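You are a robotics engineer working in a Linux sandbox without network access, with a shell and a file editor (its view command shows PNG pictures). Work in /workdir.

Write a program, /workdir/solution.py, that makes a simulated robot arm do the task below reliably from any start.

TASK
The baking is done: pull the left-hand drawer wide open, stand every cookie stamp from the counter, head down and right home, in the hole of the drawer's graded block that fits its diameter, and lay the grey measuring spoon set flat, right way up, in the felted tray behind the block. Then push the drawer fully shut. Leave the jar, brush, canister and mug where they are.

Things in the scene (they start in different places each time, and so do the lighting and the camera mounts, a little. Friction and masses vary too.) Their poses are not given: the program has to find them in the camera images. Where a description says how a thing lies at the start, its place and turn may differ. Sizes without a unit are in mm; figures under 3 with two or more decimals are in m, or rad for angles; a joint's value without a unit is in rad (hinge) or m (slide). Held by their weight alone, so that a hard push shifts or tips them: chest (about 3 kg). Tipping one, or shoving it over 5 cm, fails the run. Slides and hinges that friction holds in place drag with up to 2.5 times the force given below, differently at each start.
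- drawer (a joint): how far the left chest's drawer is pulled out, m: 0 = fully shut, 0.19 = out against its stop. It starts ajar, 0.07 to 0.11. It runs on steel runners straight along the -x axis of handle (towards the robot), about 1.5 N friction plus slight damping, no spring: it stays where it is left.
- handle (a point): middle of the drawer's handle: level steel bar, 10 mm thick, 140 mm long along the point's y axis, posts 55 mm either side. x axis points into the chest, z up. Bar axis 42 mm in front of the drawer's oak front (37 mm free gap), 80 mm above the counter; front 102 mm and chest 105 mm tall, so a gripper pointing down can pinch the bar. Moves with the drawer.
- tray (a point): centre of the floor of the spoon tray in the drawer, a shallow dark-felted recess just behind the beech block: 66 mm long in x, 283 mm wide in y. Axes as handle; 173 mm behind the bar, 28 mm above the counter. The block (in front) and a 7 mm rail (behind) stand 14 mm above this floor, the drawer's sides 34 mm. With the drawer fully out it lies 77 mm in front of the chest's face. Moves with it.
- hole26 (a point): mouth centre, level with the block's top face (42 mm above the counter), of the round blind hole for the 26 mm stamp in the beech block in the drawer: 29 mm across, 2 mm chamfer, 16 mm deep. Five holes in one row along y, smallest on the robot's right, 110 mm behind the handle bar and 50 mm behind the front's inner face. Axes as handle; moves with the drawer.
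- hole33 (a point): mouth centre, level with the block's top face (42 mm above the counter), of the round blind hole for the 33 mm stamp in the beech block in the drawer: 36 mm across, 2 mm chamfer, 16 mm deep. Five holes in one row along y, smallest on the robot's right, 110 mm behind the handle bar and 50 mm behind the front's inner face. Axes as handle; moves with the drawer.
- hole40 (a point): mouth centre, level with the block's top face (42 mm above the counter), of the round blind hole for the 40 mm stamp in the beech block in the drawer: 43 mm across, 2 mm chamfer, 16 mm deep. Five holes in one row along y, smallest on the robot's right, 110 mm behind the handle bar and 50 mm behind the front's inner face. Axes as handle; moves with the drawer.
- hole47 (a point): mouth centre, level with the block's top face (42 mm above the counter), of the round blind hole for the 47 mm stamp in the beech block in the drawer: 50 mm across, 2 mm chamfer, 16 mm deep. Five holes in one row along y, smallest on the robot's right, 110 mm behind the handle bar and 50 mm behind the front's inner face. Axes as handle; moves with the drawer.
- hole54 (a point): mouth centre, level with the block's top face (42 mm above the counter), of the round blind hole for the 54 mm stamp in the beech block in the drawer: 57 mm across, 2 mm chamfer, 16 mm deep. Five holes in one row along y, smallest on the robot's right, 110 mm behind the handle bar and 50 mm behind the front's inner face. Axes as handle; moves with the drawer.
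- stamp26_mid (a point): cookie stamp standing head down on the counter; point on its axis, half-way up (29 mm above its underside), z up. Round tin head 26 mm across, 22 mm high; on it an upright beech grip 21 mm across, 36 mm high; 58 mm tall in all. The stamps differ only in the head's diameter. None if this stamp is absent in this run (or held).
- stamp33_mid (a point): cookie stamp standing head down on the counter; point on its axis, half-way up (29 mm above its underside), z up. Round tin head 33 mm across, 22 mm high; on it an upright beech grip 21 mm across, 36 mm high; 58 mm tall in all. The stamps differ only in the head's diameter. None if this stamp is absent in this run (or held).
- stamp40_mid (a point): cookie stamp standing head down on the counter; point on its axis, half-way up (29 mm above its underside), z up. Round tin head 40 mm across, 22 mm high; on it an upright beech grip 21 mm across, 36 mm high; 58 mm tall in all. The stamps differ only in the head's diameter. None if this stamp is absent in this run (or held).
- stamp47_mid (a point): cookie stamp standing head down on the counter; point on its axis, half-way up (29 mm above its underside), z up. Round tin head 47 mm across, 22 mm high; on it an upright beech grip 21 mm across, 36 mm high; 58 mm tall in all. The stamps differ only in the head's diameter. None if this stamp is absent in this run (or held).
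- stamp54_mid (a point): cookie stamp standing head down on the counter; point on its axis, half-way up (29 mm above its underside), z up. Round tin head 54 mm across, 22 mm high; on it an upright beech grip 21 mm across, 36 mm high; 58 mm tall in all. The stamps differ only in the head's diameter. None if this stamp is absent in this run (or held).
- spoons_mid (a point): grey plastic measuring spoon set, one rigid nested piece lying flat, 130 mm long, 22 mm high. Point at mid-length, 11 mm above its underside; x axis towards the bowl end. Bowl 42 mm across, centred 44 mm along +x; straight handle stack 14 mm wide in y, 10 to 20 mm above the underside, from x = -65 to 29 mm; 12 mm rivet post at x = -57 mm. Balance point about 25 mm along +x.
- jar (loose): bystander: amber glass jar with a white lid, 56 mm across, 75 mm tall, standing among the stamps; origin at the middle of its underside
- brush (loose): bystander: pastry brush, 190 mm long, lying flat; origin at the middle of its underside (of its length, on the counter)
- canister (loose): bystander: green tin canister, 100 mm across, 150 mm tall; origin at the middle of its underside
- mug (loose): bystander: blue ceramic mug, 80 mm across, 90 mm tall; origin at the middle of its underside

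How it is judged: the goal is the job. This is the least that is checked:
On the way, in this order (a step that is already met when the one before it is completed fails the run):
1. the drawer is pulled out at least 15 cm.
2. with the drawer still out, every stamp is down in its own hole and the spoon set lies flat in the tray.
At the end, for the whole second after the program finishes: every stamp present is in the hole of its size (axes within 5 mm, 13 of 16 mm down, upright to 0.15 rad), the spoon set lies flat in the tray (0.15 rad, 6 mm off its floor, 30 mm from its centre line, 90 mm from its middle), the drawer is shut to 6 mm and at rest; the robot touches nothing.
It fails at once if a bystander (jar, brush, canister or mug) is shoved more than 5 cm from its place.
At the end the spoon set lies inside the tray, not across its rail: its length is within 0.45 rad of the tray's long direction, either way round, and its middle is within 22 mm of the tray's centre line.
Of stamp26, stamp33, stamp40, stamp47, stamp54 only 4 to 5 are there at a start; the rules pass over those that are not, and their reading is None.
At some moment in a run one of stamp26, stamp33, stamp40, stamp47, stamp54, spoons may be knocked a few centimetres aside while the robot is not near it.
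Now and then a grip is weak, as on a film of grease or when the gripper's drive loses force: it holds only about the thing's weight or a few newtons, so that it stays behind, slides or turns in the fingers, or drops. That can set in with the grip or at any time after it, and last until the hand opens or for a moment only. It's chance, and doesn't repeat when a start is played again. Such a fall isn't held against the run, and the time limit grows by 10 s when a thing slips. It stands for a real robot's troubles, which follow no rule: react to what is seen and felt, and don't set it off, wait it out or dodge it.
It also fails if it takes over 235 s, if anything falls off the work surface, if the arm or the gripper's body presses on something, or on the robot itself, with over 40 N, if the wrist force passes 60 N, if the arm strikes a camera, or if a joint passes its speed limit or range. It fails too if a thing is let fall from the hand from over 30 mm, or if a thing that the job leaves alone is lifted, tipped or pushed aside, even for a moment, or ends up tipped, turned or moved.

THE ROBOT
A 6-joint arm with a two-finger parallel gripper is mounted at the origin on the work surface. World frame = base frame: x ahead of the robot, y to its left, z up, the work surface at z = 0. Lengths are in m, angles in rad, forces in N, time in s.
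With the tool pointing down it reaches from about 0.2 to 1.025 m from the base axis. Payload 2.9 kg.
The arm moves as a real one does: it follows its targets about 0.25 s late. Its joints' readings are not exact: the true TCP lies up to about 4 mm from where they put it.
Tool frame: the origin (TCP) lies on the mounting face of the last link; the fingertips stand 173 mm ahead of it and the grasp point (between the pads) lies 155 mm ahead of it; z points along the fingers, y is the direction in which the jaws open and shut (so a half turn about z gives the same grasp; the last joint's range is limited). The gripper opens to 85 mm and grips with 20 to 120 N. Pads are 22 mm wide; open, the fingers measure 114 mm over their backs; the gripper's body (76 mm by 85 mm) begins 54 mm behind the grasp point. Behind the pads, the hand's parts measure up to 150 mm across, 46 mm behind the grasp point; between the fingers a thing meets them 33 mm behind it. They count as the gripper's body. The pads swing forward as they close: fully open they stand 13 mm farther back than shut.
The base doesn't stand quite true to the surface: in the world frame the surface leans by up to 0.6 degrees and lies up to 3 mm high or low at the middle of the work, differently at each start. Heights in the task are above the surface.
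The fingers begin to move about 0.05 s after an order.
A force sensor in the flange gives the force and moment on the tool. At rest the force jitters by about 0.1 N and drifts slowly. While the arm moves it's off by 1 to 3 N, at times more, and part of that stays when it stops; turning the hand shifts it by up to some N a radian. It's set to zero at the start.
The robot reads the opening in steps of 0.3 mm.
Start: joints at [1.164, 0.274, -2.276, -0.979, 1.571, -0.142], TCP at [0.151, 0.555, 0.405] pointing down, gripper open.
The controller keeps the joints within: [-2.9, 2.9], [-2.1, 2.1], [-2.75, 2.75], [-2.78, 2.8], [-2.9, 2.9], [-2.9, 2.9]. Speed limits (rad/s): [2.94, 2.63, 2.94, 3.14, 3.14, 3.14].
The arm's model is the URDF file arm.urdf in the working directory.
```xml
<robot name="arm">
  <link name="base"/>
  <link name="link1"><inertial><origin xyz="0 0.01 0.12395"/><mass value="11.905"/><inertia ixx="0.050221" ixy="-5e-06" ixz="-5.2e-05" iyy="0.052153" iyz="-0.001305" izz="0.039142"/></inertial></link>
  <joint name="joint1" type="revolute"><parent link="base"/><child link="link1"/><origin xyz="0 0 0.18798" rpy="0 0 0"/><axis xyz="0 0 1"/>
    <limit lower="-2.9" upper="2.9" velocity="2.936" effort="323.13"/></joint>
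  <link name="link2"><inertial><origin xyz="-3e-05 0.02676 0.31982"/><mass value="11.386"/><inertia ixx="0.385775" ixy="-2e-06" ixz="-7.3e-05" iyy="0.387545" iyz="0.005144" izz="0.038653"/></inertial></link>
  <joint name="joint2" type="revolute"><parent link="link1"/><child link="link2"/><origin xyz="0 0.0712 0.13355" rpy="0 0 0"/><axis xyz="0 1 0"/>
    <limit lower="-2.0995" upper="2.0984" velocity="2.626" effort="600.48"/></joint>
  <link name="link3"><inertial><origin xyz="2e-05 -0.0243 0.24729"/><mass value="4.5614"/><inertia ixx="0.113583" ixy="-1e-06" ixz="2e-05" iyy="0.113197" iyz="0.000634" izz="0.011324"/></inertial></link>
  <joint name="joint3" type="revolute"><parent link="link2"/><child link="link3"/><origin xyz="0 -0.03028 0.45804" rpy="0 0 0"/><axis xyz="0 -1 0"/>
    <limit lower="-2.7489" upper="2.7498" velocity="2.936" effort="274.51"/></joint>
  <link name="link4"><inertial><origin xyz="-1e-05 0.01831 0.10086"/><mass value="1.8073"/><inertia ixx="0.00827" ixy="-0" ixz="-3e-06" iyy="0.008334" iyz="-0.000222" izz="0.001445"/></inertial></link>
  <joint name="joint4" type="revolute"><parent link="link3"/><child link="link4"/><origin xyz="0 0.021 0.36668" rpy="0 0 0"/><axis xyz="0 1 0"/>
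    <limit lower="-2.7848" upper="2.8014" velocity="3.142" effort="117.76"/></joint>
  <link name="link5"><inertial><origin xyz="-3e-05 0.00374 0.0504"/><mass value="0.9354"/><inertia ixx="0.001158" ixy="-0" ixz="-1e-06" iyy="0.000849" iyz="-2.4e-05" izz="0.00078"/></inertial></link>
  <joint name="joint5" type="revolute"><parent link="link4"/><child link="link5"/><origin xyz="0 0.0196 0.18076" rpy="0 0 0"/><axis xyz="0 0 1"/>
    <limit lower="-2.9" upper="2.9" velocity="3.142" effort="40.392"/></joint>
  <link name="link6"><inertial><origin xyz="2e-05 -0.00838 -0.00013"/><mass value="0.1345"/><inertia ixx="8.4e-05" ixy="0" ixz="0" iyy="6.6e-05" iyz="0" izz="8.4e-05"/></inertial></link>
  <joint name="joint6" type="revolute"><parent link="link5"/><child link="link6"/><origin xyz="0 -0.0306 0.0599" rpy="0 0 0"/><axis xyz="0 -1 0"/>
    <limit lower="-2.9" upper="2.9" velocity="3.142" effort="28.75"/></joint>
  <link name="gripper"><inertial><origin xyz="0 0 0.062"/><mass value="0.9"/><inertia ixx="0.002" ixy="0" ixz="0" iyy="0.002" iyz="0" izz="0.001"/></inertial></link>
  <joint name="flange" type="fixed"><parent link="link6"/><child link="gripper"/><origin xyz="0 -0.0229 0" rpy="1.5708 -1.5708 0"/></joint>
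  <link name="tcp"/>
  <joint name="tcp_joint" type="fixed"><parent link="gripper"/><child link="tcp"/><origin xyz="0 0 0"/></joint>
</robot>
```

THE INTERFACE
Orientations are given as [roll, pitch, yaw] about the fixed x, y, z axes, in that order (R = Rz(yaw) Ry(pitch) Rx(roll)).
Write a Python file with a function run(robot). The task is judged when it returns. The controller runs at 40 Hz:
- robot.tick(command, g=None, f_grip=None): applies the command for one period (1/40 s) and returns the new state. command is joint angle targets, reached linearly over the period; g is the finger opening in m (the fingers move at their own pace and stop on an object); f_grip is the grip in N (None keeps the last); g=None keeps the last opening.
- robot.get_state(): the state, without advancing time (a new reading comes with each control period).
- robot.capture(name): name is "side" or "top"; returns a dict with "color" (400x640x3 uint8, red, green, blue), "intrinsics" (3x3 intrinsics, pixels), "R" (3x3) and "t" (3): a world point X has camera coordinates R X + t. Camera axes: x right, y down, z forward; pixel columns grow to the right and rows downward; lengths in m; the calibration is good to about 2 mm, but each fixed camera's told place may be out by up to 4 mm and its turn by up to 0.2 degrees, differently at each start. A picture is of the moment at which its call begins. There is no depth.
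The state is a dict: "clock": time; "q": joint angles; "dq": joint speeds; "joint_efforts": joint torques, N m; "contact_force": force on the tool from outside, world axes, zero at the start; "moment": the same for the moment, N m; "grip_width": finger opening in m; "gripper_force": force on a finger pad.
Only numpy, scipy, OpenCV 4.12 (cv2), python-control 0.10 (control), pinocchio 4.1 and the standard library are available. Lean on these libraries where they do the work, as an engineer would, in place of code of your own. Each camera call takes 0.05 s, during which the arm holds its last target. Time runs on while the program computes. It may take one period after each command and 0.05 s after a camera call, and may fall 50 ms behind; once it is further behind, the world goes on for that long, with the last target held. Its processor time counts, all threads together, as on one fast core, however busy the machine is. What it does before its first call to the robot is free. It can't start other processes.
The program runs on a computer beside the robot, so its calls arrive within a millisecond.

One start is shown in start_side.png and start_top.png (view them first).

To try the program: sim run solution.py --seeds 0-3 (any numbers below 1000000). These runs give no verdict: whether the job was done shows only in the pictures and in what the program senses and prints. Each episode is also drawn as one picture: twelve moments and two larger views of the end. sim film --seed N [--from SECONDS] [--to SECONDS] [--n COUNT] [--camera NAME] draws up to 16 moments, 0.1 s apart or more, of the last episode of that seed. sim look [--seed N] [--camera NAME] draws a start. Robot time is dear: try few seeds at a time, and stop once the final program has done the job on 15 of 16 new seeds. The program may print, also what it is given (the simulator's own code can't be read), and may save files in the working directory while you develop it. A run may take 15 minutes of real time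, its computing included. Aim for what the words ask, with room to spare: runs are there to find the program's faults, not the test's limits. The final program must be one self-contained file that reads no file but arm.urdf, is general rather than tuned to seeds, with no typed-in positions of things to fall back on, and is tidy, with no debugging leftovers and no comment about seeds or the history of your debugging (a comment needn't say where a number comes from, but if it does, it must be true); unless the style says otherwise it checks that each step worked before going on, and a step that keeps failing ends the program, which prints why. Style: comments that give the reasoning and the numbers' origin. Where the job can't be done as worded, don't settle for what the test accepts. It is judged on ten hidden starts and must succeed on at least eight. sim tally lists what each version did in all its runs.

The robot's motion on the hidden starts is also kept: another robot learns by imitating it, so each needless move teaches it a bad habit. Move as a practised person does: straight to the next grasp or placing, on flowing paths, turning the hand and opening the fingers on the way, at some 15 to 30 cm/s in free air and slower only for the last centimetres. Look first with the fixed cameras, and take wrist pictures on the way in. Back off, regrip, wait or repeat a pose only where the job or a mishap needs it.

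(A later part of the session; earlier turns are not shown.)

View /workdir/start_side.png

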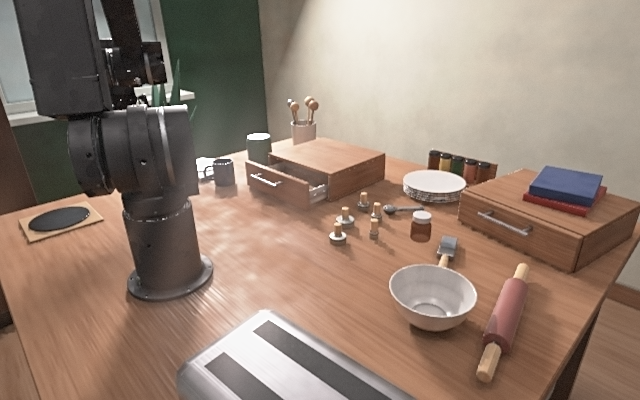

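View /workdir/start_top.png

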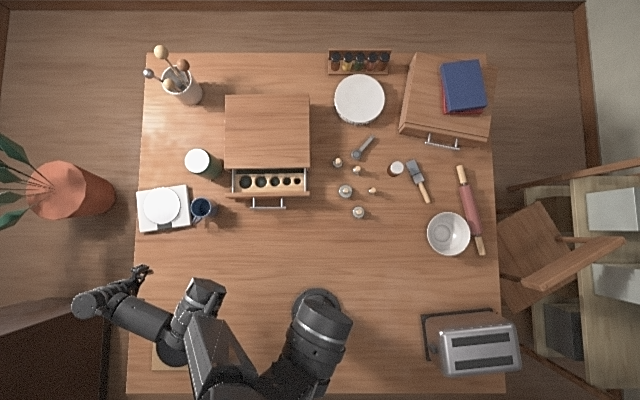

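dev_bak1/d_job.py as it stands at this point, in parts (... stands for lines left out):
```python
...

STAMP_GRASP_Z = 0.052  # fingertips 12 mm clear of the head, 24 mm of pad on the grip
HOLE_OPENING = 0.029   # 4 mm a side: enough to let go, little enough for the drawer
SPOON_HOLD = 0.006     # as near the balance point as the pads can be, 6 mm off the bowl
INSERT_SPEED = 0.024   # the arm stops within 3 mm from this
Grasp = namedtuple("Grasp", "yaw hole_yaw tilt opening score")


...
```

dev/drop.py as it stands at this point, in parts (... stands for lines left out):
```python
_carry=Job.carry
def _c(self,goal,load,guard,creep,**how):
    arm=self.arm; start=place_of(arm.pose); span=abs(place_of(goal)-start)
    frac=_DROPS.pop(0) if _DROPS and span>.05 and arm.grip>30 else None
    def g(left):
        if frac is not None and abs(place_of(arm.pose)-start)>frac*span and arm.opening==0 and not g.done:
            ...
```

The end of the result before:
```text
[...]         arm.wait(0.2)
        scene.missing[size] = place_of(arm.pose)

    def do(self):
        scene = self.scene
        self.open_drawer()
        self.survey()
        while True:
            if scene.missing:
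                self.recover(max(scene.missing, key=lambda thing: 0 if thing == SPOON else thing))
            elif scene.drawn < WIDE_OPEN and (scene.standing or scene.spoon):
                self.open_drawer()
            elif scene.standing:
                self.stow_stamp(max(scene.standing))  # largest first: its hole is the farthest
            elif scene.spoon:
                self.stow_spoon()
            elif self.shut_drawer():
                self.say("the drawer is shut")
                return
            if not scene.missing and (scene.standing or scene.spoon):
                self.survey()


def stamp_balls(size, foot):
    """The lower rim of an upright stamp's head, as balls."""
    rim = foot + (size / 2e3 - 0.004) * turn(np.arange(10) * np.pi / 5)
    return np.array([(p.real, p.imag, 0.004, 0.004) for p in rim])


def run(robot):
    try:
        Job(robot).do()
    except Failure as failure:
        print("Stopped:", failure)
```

```bash
cd /workdir && python3 - <<'EOF'
p='dev/d_job.py'; s=open(p).read()
def R(a,b,n=1):
    global s
    assert s.count(a)>=1,a
    s=s.replace(a,b)
def B(a,b,new):
    global s
    i=s.index(a); j=s.index(b,i); s=s[:i]+new+s[j:]
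R('''    return paler > 0.22 and fit.shade[0] > fit.shade[-1] and fit.grey[0] < 0.7 and fit.cost < tolerance
''','''    return (paler > 0.22 and fit.shade[0] > fit.shade[-1] and fit.grey[0] < 0.7
            and fit.cost < tolerance)
''')
R('''CROWDED = 3000  # an unknown neighbour in its window doubles the cost of a stamp's fit''','''CROWDED = 3000  # a neighbour that is not yet known can triple the cost of a stamp's fit''')
R('''        self.jar, self.spoon, self.crockery = find_jar(view), find_spoon(view), find_crockery(view)
''','''        self.other_chest, self.crockery = find_other_chest(view), find_crockery(view)
        self.jar, self.spoon = find_jar(view), find_spoon(view)
''')
R('''        self.seated = set()
        self.laid = None    # the spoon set's frame within the drawer
        self.count_stamps(view)
        self.sizes = set(self.standing)
''','''        self.seated = set()
        self.laid = None    # the spoon set's frame within the drawer
        self.measured = {}  # size: diameter as pictured
        self.count_stamps(view)
''')
R('''            discs += [(SPOON, self.spoon.world(x), 0.018, 0.007) for x in np.arange(-0.06, 0.03, 0.01)]
''','''            handle = self.spoon.world(np.arange(-0.06, 0.03, 0.01))
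            discs += [(SPOON, at, 0.018, 0.007) for at in handle]
''')
R('''        def mismatch(choice):  # a head under 23 mm cannot be told from the grip
            errors = [max(f.diameter, 23) - size for f, size in zip(*choice)]
            return np.sum(np.square(errors) - 60)
''','''        def mismatch(choice):
            """Heads under 23 mm merge with the grip; a find that is 8 mm off is not worth having."""
            errors = [max(f.diameter, 23) - size for f, size in zip(*choice)]
            return np.sum(np.square(errors) - 8 ** 2)
''')
R("self.measured = np.array([f.diameter for f in fits])","self.measured = {s: f.diameter for s, f in zip(sizes, fits)}")
B("    def follow_drawer","    def search(",'''    def lose(self, thing, at=None):
        """Count a thing as missing, from `at` or from its place on the counter."""
        if thing == SPOON:
            at, self.spoon, self.laid = at or self.spoon.at, None, None
        else:
            at = self.standing.pop(thing, at)
            self.seated.discard(thing)
        self.missing[thing] = at

    def follow_drawer(self, view):
        """Track the open drawer, and check that the stamps in it look seated."""
        frame = track_drawer(view, self.drawer)
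        if frame is None and not self.seated and view.sees(self.drawer.world(0.04), 0.11):
            frame = find_drawer(view)  # it has not followed the hand
        if frame is None:
            return
        self.drawer = frame
        for size in list(self.seated):
            if view.sees(self.hole(size), 0.012, 0.084) and not holds_stamp(view, frame, size):
                self.lose(size, self.hole(size))
        if not self.missing and not self.laid:
            self.backdrop.renew(view, frame)

    def follow_spoon(self, view):
        """Returns whether it has moved."""
        was, now = self.spoon, fit_spoon(view, self.spoon) or find_spoon(view)
        self.spoon = now
        if now is None:
            self.lose(SPOON, was.at)
        return now is None or abs(now.world(0.06) - was.world(0.06)) > 0.004

    def follow_stamp(self, view, size, fit):
        """Given a fit at its former place, returns whether it has moved."""
        at = self.standing[size]
        if not is_stamp(fit, CROWDED):
            near = [b for b, _ in find_blobs(view, self.discs(but=size))
                    if abs(b - at) < 0.1 and self.floor(b) == 0]
            fit = min((self.refit(view, size, b) for b in near), default=fit,
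                      key=lambda f: (not is_stamp(f, CROWDED), f.cost))
        elif not is_stamp(fit):  # by now the newcomer beside it is known
            fit = self.refit(view, size, at)
        if not is_stamp(fit, CROWDED):
            self.lose(size)
            return True
        moved = abs(fit.at - at) > 0.004
        # The light changes as the arm moves, so views of a stamp at rest are averaged.
        self.standing[size] = fit.at if moved else at + 0.25 * (fit.at - at)
        return moved

    def update(self, view):
        """Follow up whatever is in sight; returns the things that have moved."""
        knocked = self.spoon and self.in_sight(view, SPOON) and self.follow_spoon(view)
        fits = {size: self.refit(view, size, at)
                for size, at in self.standing.items() if self.in_sight(view, size)}
        gone_first = sorted(fits, key=lambda size: is_stamp(fits[size], CROWDED))
        moved = {size for size in gone_first if self.follow_stamp(view, size, fits[size])}
        shuffled = sorted(moved & set(self.standing))
        if len(shuffled) > 1:  # one may have taken another's place
            fits = [self.refit(view, s, self.standing[s], measure=True) for s in shuffled]
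            fits.sort(key=lambda f: f.diameter)
            self.standing.update(zip(shuffled, (f.at for f in fits)))
        self.follow_drawer(view)
        return moved | {SPOON} if knocked else moved

''')
R('''        return best if saved > 500 and''','''        return best if saved > CONVINCING and''')
R('''        print("   check", np.round((spoon.at - at) * 1e3, 1), round(saved), round(spoon.yaw - self.drawer.yaw, 2))
        if saved < 300 or not self.in_tray(spoon):
            self.laid, self.missing[SPOON] = None, at
''','''        if saved < CONVINCING or not self.in_tray(spoon):
            self.lose(SPOON, at)
''')
R('''

class Scene:''','''CONVINCING = 400  # cost saved by a fit against the backdrop; real things saved 800 and more


class Scene:''')
R('''                  box(drawer, FRONT_OUTER_X, FRONT_INNER_X''','''                  box(self.other_chest, 0.037, 0.35, -0.17, 0.17, CHEST_TOP),
                  box(drawer, FRONT_OUTER_X, FRONT_INNER_X''')
R('''        return things + [pillar(at, 0.04, self.floor(at) + STAMP_TOP) for at in self.missing.values()]
''','''        things += [pillar(at, 0.04, self.floor(at) + STAMP_TOP) for at in self.missing.values()]
        return things
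''')
R('''SPOON_HOLDS = (0.006, -0.015, -0.035)  # the first is as near its balance point as the bowl allows
WIDE_OPEN = 0.172      # the hand over the tray then clears the chest's face
''','''SPOON_HOLD = 0.006     # as near the balance point as the pads can be, 6 mm off the bowl
WIDE_OPEN = 0.172      # with less, the hand over the tray would meet the chest's face
''')
R('''def name(thing):''','''def cramping(poses, opening, obstacles, room):
    """A penalty, 1 at 4 mm, for lacking `room` round the hand."""
    lack = np.maximum(room - clearance(poses, hand_balls(opening), obstacles), 0)
    return (lack / 0.004) ** 2


def name(thing):''')
R('''        self.tries = Counter()
        self.camera = self.look(3)
        self.scene = Scene(self.camera)
''','''        self.tries = Counter()
        self.last_held = None  # where the pads last pressed on a carried thing
        self.camera = self.look(3)
        self.scene = Scene(self.camera)
''')
R('''        self.say(f"stamps {sorted(self.scene.standing)}, measured {self.scene.measured.round(1)}")''','''        self.say(f"stamps on the counter: {sorted(self.scene.standing)}")''')
R('''        if on_counter(felt) and view.sees(felt, 0.02, cap[2]) and abs(lean_of(self.arm.pose)) < 0.25:
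''','''        level = abs(lean_of(self.arm.pose)) < 0.25
        if level and on_counter(felt) and view.sees(felt, 0.02, cap[2]):
''')
B("    def survey(","        if moved:",'''    def survey(self, view=None):
        moved = self.scene.update(view or self.look())
''')
R('''        balls = hand_balls(max(opening, arm.width))
        path = plan_arch(start, goal, balls, self.obstacles(but), (0.028, 0.028 * (goal[2] < 0.15)))
''','''        balls, straight = hand_balls(max(opening, arm.width)), (0.028, 0.028 * (goal[2] < 0.15))
        path = plan_arch(start, goal, balls, self.obstacles(but), straight)
''')
B("    def carry(","    def close_on",'''    def carry(self, goal, load, guard, creep, **how):
        """Take a held thing, given as balls in the world, to a pose.

        Returns "lost", or what `guard` said over the goal.  The path allows for a little
        sag; a thing that may have slid or turned by more is carried on higher, and let
        down slowly from higher up.
        """
        arm, start, held = self.arm, self.arm.pose, self.arm.width
        tool, sag, sagged, weak_for = arm.tool(), 0.010, False, 0.0
        self.last_held = place_of(start)

        def barely_lifted():
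            return np.linalg.norm((arm.pose - start)[:3]) < 0.025

        def stop(left):
            nonlocal weak_for
            if arm.width < held - 0.006:
                return "lost"
            force = arm.state["gripper_force"]
            weak_for = (weak_for + DT) * (force < GRIP / 2)
            if force > 1 and arm.width > held - 0.001:
                self.last_held = place_of(arm.pose)
            # Lapses of 0.1 s were seen to let a stamp slide by no more than 6 mm.
            if weak_for > (0 if barely_lifted() else 0.15) and left > 0.08 and not sagged:
                return "weak"
            return guard(left)

        while True:
            carried = [(*tool.actInv(ball[:3] - [0, 0, sag]), ball[3]) for ball in load]
            path = plan_arch(arm.pose, goal, np.vstack([hand_balls(held), carried]),
                             self.obstacles(), (0.022, 0.025 + sag))
            verdict = arm.follow(path, creep=(creep[0] + 0.02 * sagged, creep[1]), stop=stop, **how)
            if arm.width < held - 0.006:
                return "lost"
            over_goal = abs(place_of(arm.pose - goal)) < 0.008
            if verdict != "weak" and (verdict != "knock" or over_goal):
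                return verdict
            self.say("the grip has gone weak" if verdict == "weak" else "the load met something")
            self.attempt("carry a thing safely", 8)
            if verdict == "weak" and barely_lifted():  # so set it back and take hold anew
                arm.follow(line(arm.pose, start), 0.05, (0.008, TOUCH_SPEED), self.guard(1, 5))
                arm.release(held + 0.014)
                arm.follow(line(arm.pose, start))
                arm.squeeze()
            else:
                sag, sagged = sag + 0.025, True

    def watch(self, thing, aim):
        """A glance for `follow`: a last look at a thing, before the arm comes to hide it."""
        first, outline, margins = aim(), self.scene.outline(thing), deque([0.0], maxlen=2)

        def due(left):
            margins.append(self.camera.margin(self.arm.balls(), outline))
            soon = margins[1] + 2 * (margins[1] - margins[0])
            return margins[1] > 0.004 and (left < 0.16 or soon < 0.008)

        def glance():
            if thing in self.survey() or self.scene.missing or self.scene.drawn < WIDE_OPEN:
                return None
            return aim() - first
        return due, glance

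    def let_settle(self, thing):
        """Watch a knocked thing until it is still; it counts as missing if the arm hides it."""
        while thing not in self.scene.missing:
            self.attempt("catch a thing at rest", 20)
            view = self.look()
            if not self.scene.in_sight(view, thing):
                self.scene.lose(thing)
            elif thing in self.survey(view):
                self.arm.wait(0.25)
            else:
                return

''')
R('''        if hit == "changed":
            return
        self.attempt(f"seat''','''        if hit == "changed":
            self.let_settle(size)
            return
        self.attempt(f"seat''')
R('''        if self.reach(goal, 0.028, self.guard(0.03, 5), creep=(0.012, 0.06), glance=(lambda left: left < 0.11, glance)):
''','''        if self.reach(goal, 0.028, self.guard(0.03, 5), creep=(0.012, 0.06),
                      glance=(lambda left: left < 0.11, glance)):
''')
R('''        scene.drawer = Frame(drawer.world(drawer.local(bar).real - BAR_X), drawer.yaw)
''','''        lag = (arm.width - arm.opening) / 2  # weak fingers are forced apart by the drag
        scene.drawer = Frame(drawer.world(drawer.local(bar).real - BAR_X + lag), drawer.yaw)
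''')
R('''        start, end = (within_reach(at + d * axis, FRONT_TOP + 0.002, yaw, axis)
                      for d in (0, distance + way * 0.007))
''','''        start, end = (within_reach(at + d * axis, FRONT_TOP + TIP_DEPTH - 0.022, yaw, axis)
                      for d in (0, distance + way * 0.007))
''')
B("    def shut_drawer","    # ---- the stamps",'''    def shut_drawer(self):
        """Push until the front is felt to meet the chest; whether it did so where expected."""
        scene = self.scene
        self.attempt("shut the drawer", 4)
        was = scene.drawn

        def all_stowed():
            if was > WIDE_OPEN - 0.02:
                view = self.look()
                scene.follow_drawer(view)
                scene.check_spoon(view)
            return not scene.missing

        hit = self.slide_front(was + 0.008, all_stowed)
        if hit is None:  # still no resistance: the chest stands farther off than was seen
            scene.shut = Frame(scene.drawer.world(0.008), scene.drawer.yaw)
        elif hit != "off" and scene.drawn > 0.015:
            self.say(f"the drawer jams {scene.drawn * 1e3:.0f} mm out")
            self.open_drawer()
        elif hit != "off":  # a second push that gains nothing also shows that it is home
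            return scene.drawn < 0.004 or was - scene.drawn < 0.002
        return False

''')
R('''        def cramping(at, z, tilt, opening, room):
            poses = np.array([make_pose(at, z, yaw, tilt * pads(yaw)) for yaw in yaws])
            usable = reachable(poses) & wrist_allows(yaws, at)
            lack = np.maximum(room - clearance(poses, hand_balls(opening), obstacles), 0)
            return np.where(usable, (lack / 0.004) ** 2, np.inf)
''','''        def penalties(at, z, tilt, opening, room):
            poses = np.array([make_pose(at, z, yaw, tilt * pads(yaw)) for yaw in yaws])
            usable = reachable(poses) & wrist_allows(yaws, at)
            return np.where(usable, cramping(poses, opening, obstacles, room), np.inf)
''')
R("place = cramping(hole,","place = penalties(hole,"); R("pick = cramping(at,","pick = penalties(at,")
B('''        if hit or not self.close_on(2 * GRIP''',"    def press_home",'''        if hit or not self.close_on(2 * GRIP_RADIUS):
            self.say(f"the {name(size)} is not where it was seen")
            arm.release(grasp.opening)
            scene.lose(size)
        elif self.insert(size, grasp):
            arm.release(HOLE_OPENING)
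            scene.seated.add(size)
            self.say(f"{name(size)} seated")
        elif arm.width < 0.012:
            self.say(f"the {name(size)} slipped from the fingers")
            scene.lose(size, self.last_held)
        else:
            self.say(f"the {name(size)} does not go in")
            larger = size + 7
            if larger in set(SIZES) - set(scene.measured) and scene.measured[size] > size + 1.5:
                self.say(f"it looked large, so it must be the {name(larger)}")
                scene.measured[larger], size = scene.measured.pop(size), larger
            self.set_down(size, 0)

    def insert(self, size, grasp):
        """Carry the gripped stamp to its hole and down into it; whether it got home."""
        arm, scene = self.arm, self.scene
        tool, seen = arm.tool(), scene.standing.pop(size)
        hand, pick, place = complex(*tool.translation[:2]), pads(grasp.yaw), pads(grasp.hole_yaw)

        def along_pads():  # the jaws centre the stamp between them, but not along the pads
            return ((self.to_arm(seen) - hand) / pick).real

        def aim():
            return self.to_arm(scene.hole(size)) - along_pads() * place

        def glance():
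            self.look()
            return aim() - first

        first, foot = aim(), hand + along_pads() * pick
        rim = foot + (size / 2e3 - 0.004) * turn(np.arange(10) * np.pi / 5)
        step, guard = parts(first - hand), self.guard()
        seat_z = tool.translation[2] + HOLE_FLOOR + step @ self.slope.mean
        doubt = self.slope.doubt(step)
        slow = BLOCK_TOP - HOLE_FLOOR + 0.007 + doubt  # time to settle above the mouth
        hit = self.carry(make_pose(first, seat_z, grasp.hole_yaw, grasp.tilt * place),
                         np.array([(p.real, p.imag, 0.004, 0.004) for p in rim]),
                         lambda left: "there" if left < slow else guard(left),
                         (slow, INSERT_SPEED), glance=(lambda left: left < 0.13, glance))
        if hit == "lost":
            return False
        if hit == "knock":  # it hangs low, and has met the block early
            self.shift(0j, 0.010)
            arm.wait(0.25)
        z = self.press_home(seat_z, doubt, tool.actInv(np.array([*parts(foot), 0])))
        if z is None:
            return False
        miss = complex(*arm.tool().translation[:2]) - aim()
        self.slope.learn(step, z - seat_z, 0.001)
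        self.to_arm.learn_seat(seen, pick, first, place, miss)
        return True

''')
R('''        self.pressed = 0
''',''); R('''                    self.pressed += 1
''','')
R('''                if arm.width < 0.012 or z < seat_z - 0.008 - 2 * doubt:
                    return None
''','''                if arm.width < 0.012:
                    return None
                if z < seat_z - 0.008 - 2 * doubt:  # it is home, and sliding in weak fingers
                    return z
''')
B('''            self.say(f"  blocked''',"            self.shift(0j, max(first","")
R('''            for _ in range(6):  # a wall beside the lifted head means it was in the hole
                arm.tick()
                inside |= abs(sideways(arm.wrench() - calm)) > 1.5 and abs(target - spots.mean()) < 0.007
''','''            near = abs(target - spots.mean()) < 0.007
            for _ in range(6):  # a wall beside the lifted head means it was in the hole
                arm.tick()
                inside |= near and abs(sideways(arm.wrench() - calm)) > 1.5
''')
B("    def stow_spoon","    def set_down",'''    def stow_spoon(self, doubt=0.0):
        """`doubt` is how much higher it may lie than on the floor under it, after a fall."""
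        arm, scene = self.arm, self.scene
        floor, opening = scene.floor(scene.spoon.at), 0.036
        yaw = self.nearest_yaw(scene.spoon.yaw + np.pi / 2, scene.spoon.at)

        def grasp(hold, roll):
            """Fingertips 8 mm up: 6 mm of error leaves them off the counter and on the handles."""
            at, along = self.to_arm(scene.spoon.world(hold)), turn(scene.spoon.yaw)
            z = floor + self.counter_z(at) + TIP_DEPTH + 0.008 + 0.015 * abs(roll)
            upright = within_reach(at, z, yaw, along * (at / along).real)
            return upright + make_pose(0j, 0, 0, 1j * roll * along)

        # Where room is short the hand leans aside, or holds it farther from the bowl.
        options = [(hold, roll) for hold in (SPOON_HOLD, -0.015, -0.035) for roll in (0, 0.12, -0.12)]
        lack = cramping([grasp(*o) for o in options], opening, self.obstacles(SPOON), 0.010)
        hold, roll = options[np.argmin(lack + np.abs(options) @ [30, 4])]
        glance = None if doubt else self.watch(SPOON, lambda: place_of(grasp(hold, roll)))
        hit = self.reach(grasp(hold, roll), opening, self.guard(0.03 + doubt), SPOON,
                         creep=(0.005 + doubt, TOUCH_SPEED), glance=glance)
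        if hit == "changed":
            self.let_settle(SPOON)
            return
        self.attempt("lay the spoon set in the tray")
        if hit:
            self.shift(0j, 0.006)
        if hit == "knock" or not self.close_on(0.014):
            self.say("the spoon set is not where it was seen")
            arm.release(opening)
            scene.lose(SPOON)
        else:
            self.lay_spoon(hold, floor, doubt)

    def lay_spoon(self, hold, floor, doubt):
        """Carry the gripped spoon set to the tray, and let go once it bears on the felt."""
        arm, scene = self.arm, self.scene
        spoon, scene.spoon, drawer = scene.spoon, None, scene.drawer
        tray = self.to_arm(drawer.world(TRAY_X))
        yaw = self.nearest_yaw(drawer.yaw, tray)
        heading = spoon.yaw + yaw - arm.pose[3]
        height = arm.tool().translation[2] - floor - self.counter_z(spoon.at)
        z = self.counter_z(tray) + TRAY_FLOOR + min(height, TIP_DEPTH + 0.014)
        # The knuckles, 60 mm up, just clear the chest's face with the drawer 182 mm out.
        lean = -np.clip((0.182 - scene.drawn) / 0.06, 0, 0.2) * turn(drawer.yaw)
        spine = [self.to_arm(spoon.world(x)) for x in np.linspace(-0.05, 0.045, 5)]
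        hit = self.carry(make_pose(tray + hold * turn(heading), z - 0.010, yaw, lean),
                         np.array([(p.real, p.imag, floor + 0.016, 0.02) for p in spine]),
                         self.guard(0.024 + doubt), (0.017 + doubt, INSERT_SPEED))
        if hit == "lost":
            self.say("the spoon set slipped from the fingers")
            scene.lose(SPOON, self.last_held)
        else:
            arm.release(0.022)
            scene.laid = Frame(TRAY_X, heading - drawer.yaw)
            self.say("spoon set laid in the tray")

    # ---- mishaps

    def views_of(self, at):
        """Pictures of a place, for which the arm swings to one side and then the other."""
        arm = self.arm
        if abs(place_of(arm.pose) - at) > 0.2:
            yield self.look(2)
        side = 1 if self.scene.drawer.local(at).imag < -FRONT_HALF else -1
        for swing in (0.55 * side, -0.55 * side):
            aside = 0.52 * turn(min(np.angle(at) + swing, 0.8))  # short of the canister
            goal = make_pose(aside, 0.18, self.nearest_yaw(arm.pose[3], aside))
            self.reach(goal, 0.042, self.guard())
            arm.wait(0.15)
            yield self.look(2)

    def recover(self, thing):
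        """Find a missing thing, and take the next step towards putting it away."""
        scene = self.scene
        self.attempt(f"recover the {name(thing)}", 6)
        for view in self.views_of(scene.missing[thing]):
            scene.follow_drawer(view)
            lying = scene.search(view, thing)
            if thing != SPOON and self.lies_home(view, thing, lying):
                del scene.missing[thing]
                scene.seated.add(thing)
                self.say(f"the {name(thing)} is in its hole")
                return
            if lying:
                del scene.missing[thing]
                self.say(f"found the {name(thing)}")
                (self.recover_spoon if thing == SPOON else self.recover_stamp)(view, lying)
                return
        raise Failure(f"the {name(thing)} is nowhere to be seen")

    def lies_home(self, view, size, lying):
        """Whether a stamp shows in its own hole, and not askew there or somewhere else."""
        hole = self.scene.hole(size)
        return (view.sees(hole, 0.03) and holds_stamp(view, self.scene.drawer, size)
                and (not lying or abs(lying.at - hole) < 0.008 and lying.tilt < 0.2))

    def recover_spoon(self, view, spoon):
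        scene = self.scene
        on_drawer = any(scene.floor(spoon.world(x)) for x in (-0.075, 0, 0.075))
        if scene.in_tray(spoon):
            scene.laid = Frame(scene.drawer.local(spoon.at), spoon.yaw - scene.drawer.yaw)
        elif not on_drawer and is_upside_down(view, fit_spoon(view, spoon) or spoon):
            raise Failure("the spoon set has landed upside down, and cannot be turned over")
        else:
            scene.spoon = spoon
            self.stow_spoon(doubt=0.035 * on_drawer)

    def recover_stamp(self, view, stamp):
        scene = self.scene
        if stamp.floor > 0 or stamp.tilt > UPRIGHT:
            self.stand_up(stamp)
            return
        scene.standing[stamp.size] = scene.refit(view, stamp.size, stamp.at).at
        if not scene.missing:
            self.stow_stamp(stamp.size)

    def stand_up(self, stamp):
        """Fetch a stamp that has toppled or landed in the drawer, and stand it on the counter.

        A toppled one is gripped across its axis, so that leaning the hand rights it.  If
        there is no room for that it is gripped end to end and only moved into the open.
        """
        arm, obstacles = self.arm, self.obstacles()
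        x, y, z = stamp.point(0.044)  # the pads then clear the head by 11 mm
        at = self.to_arm(complex(x, y))
        z = self.counter_z(at) + max(z, stamp.floor + TIP_DEPTH) + 0.004
        if stamp.tilt > UPRIGHT:  # within the last joint's range; the jaws square up the rest
            middle = np.angle(at) - 1.75
            tilt = stamp.tilt
            yaws = [middle + np.clip(wrap(stamp.heading + np.pi / 2 - middle), -2.7, 2.7)]
        else:
            tilt, yaws = 0, [self.nearest_yaw(yaw, at) for yaw in np.arange(12) * np.pi / 12]
        options = [(within_reach(at, z, yaw, at), opening, tilt)
                   for opening in (0.044, 0.034) for yaw in yaws]
        if tilt > 1:
            at = self.to_arm(stamp.at)
            options.append((within_reach(at, z, self.nearest_yaw(stamp.heading, at), at), 0.08, 0))
        raised = make_pose(0j, 0.008, 0)  # the floor is met gently, so it need not count
        goal, opening, tilt = min(
            options, key=lambda o: cramping(o[0] + raised, o[1], obstacles, 0.004)[0])
        hit = self.reach(goal, opening, self.guard(0.05), creep=(0.03, TOUCH_SPEED))
        if hit:
            self.shift(0j, 0.006)
        if hit != "knock":
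            arm.squeeze()
        if hit == "knock" or arm.width < 0.012:
            arm.release(opening)
            self.scene.lose(stamp.size, stamp.at)
        else:
            self.set_down(stamp.size, tilt)

''')
R('''        arm.grip = 20  # so that it gives in the fingers when it meets the counter
        self.carry(goal, load, self.guard(0.055), (0.036 if tilt else 0.05, 0.025))
        arm.release(max(0.06, arm.width + 0.015))
        arm.grip = GRIP
        arm.wait(0.2)
        scene.missing[size] = place_of(arm.pose)
''','''        self.carry(goal, load, self.guard(0.055), (0.034 if tilt else 0.05, TOUCH_SPEED))
        arm.release(max(0.06, arm.width + 0.015))
        arm.wait(0.2)
        scene.lose(size, self.last_held)
''')
R('''        poses = np.array([make_pose(at, 0.04, heading - np.pi / 2, min(tilt, 1.3) * turn(heading))
''','''        poses = np.array([make_pose(at, 0.04, heading - np.pi / 2, min(tilt, 1.3) * turn(heading))
''')
R('''    def do(self):
        scene = self.scene
''','''    # ---- the whole

    def do(self):
        """Stamps go largest first: their holes are farthest, so none is carried over another."""
        scene = self.scene
''')
R("  # largest first: its hole is the farthest","")
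B("def stamp_balls","def run(","")
R("Grasp = namedtuple","UPRIGHT = 0.35         # tilted less than this, a stamp falls back onto its head\nGrasp = namedtuple")
open(p,'w').write(s)
p='dev/c_arm.py'; s=open(p).read()
R("self.opening, self.grip = 0.085, GRIP","self.opening = 0.085")
R("self.opening, self.grip)","self.opening, GRIP)")
R('''    friction dead band that an integrator works off at 5/s.  The commands undo the lag
    and about 70 % of the dead band, so millimetre moves happen and stops are prompt.''','''    friction dead band that an integrator works off at 5/s.  The commands undo the lag
    and most of the dead band, so millimetre moves happen and stops are prompt.''')
R('''        """Close until the fingers stop, or press with most of the ordered force."""''','''        """Close until the fingers stop, on something or on each other."""''')
R('''            if before - self.width < 0.0005 and (self.state["gripper_force"] > 0 or self.width < 0.002):
''','''            pressing = self.state["gripper_force"] > 0 or self.width < 0.002
            if pressing and before - self.width < 0.0005:
''')
R('''    return frame.world(complex(x0 + x1, y0 + y1) / 2), frame.yaw, (x1 - x0) / 2, (y1 - y0) / 2, 0, top
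''','''    """An obstacle is (centre, heading, half length, half width, corner radius, top)."""
    centre = frame.world(complex(x0 + x1, y0 + y1) / 2)
    return centre, frame.yaw, (x1 - x0) / 2, (y1 - y0) / 2, 0, top
''')
open(p,'w').write(s)
EOF
cat > dev/dbg.py <<'EOF'

# development only: extra numbers
_ls=HandEye.learn_seat
def _l(s,a,b,c,d,miss): print('        miss',np.round(miss*1e3,1)); return _ls(s,a,b,c,d,miss)
HandEye.learn_seat=_l
_sf=Job.slide_front
def _s(s,*a):
    b=s.scene.drawn; h=_sf(s,*a); print('        front',h,round(b*1e3,1),round(s.scene.drawn*1e3,1)); return h
Job.slide_front=_s
_se=Scene.search
def _q(s,v,t): r=_se(s,v,t); print('        search',t,r and np.round(np.array(r,complex),3)); return r
Scene.search=_q
EOF
echo 'cd /workdir; cat dev/a_head.py dev/b_vision.py dev/c_arm.py dev/d_job.py > solution.py; cat solution.py dev/rec.py dev/dbg.py > dev/run.py' > dev/mk.sh; sed -i 's/ and arm.grip>30/ and not getattr(self,"_sd",0)/' dev/drop.py; cat >> dev/drop.py <<'EOF'
_sd=Job.set_down
def _d(self,*a):
    self._sd=1; _sd(self,*a); self._sd=0
Job.set_down=_d
EOF
sh dev/mk.sh; awk 'length>100{print FILENAME": "FNR": "length}' solution.py; python3 -m pyflakes solution.py 2>&1 | head; sim run dev/run.py --seeds 117,123,140,144
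```

```text
solution.py: 124: 102
solution.py: 173: 102
solution.py: 517: 103
solution.py: 531: 104
solution.py: 1123: 101
solution.py: 1724: 102
seed 117: ran (44.98 s, 0.18 s of it while the program computed)
  peaks (forces smoothed over 0.04 s; joint_speed as a share of its limit): {'wrist_N': 13.28, 'joint_speed': 0.55}
  printed:
      0.0 s  stamps on the counter: [26, 33, 40, 54]
      5.0 s  handle drawn out to 185 mm
            miss (0.2-0.1j)
     12.8 s  54 mm stamp seated
     16.3 s  the grip has gone weak
            miss (-0-0j)
     20.6 s  40 mm stamp seated
            miss (-3.5+1.4j)
     27.3 s  33 mm stamp seated
            miss (-0.3+1.1j)
     32.9 s  26 mm stamp seated
     38.6 s  spoon set laid in the tray
            front touch 186.4 -1.9
     43.7 s  the drawer is shut
    rec 646489
seed 123: ran (49.13 s, 0.21 s of it while the program computed)
  peaks (forces smoothed over 0.04 s; joint_speed as a share of its limit): {'wrist_N': 18.87, 'joint_speed': 0.54}
  printed:
      0.0 s  stamps on the counter: [26, 33, 47, 54]
      4.5 s  handle drawn out to 187 mm
            miss (-5.9+0.2j)
     14.8 s  54 mm stamp seated
            miss (-0.8-1.1j)
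     21.6 s  47 mm stamp seated
            miss (-2.3+0.8j)
     28.5 s  33 mm stamp seated
     32.0 s  the grip has gone weak
            miss (0.2-0.1j)
     36.5 s  26 mm stamp seated
     42.8 s  spoon set laid in the tray
            front touch 180.6 -1.1
     47.8 s  the drawer is shut
    rec 897454
seed 140: ran (49.34 s, 0.27 s of it while the program computed)
  peaks (forces smoothed over 0.04 s; joint_speed as a share of its limit): {'wrist_N': 14.51, 'joint_speed': 0.46}
  printed:
      0.0 s  stamps on the counter: [33, 40, 47, 54]
      4.9 s  handle drawn out to 165 mm
            front False 164.5 185.5
            miss (-0.2+0.1j)
     15.2 s  54 mm stamp seated
            miss (0.2+0.2j)
     22.9 s  47 mm stamp seated
            miss 0.1j
     29.2 s  40 mm stamp seated
     32.6 s  the grip has gone weak
            miss (0.2-0.2j)
     37.1 s  33 mm stamp seated
     43.1 s  spoon set laid in the tray
            front touch 184.1 0.5
     48.0 s  the drawer is shut
    rec 713340
seed 144: ran (49.71 s, 0.26 s of it while the program computed)
  peaks (forces smoothed over 0.04 s; joint_speed as a share of its limit): {'wrist_N': 15.28, 'joint_speed': 0.59}
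  printed:
      0.0 s  stamps on the counter: [26, 33, 47, 54]
      4.9 s  handle drawn out to 187 mm
            miss (0.4+0.1j)
     11.1 s  54 mm stamp seated
            miss (0.1+0.1j)
     19.3 s  47 mm stamp seated
     23.2 s  the grip has gone weak
     23.4 s  the 33 mm stamp slipped from the fingers
            search 33 [3.30e+01+0.j    3.12e-01-0.278j 0.00e+00+0.j    1.10e-02+0.j
     2.29e-01+0.j   ]
     25.4 s  found the 33 mm stamp
            miss (-4.4+0.4j)
     32.2 s  33 mm stamp seated
            miss (-0.3+0j)
     37.6 s  26 mm stamp seated
     43.3 s  spoon set laid in the tray
            front touch 182.6 -2.5
     48.4 s  the drawer is shut
    rec 798363
seed 117 drawn, picture: /workdir/pics/film_50_117.png
seed 123 drawn, picture: /workdir/pics/film_50_123.png
seed 140 drawn, picture: /workdir/pics/film_50_140.png
seed 144 drawn, picture: /workdir/pics/film_50_144.png
4 run
```

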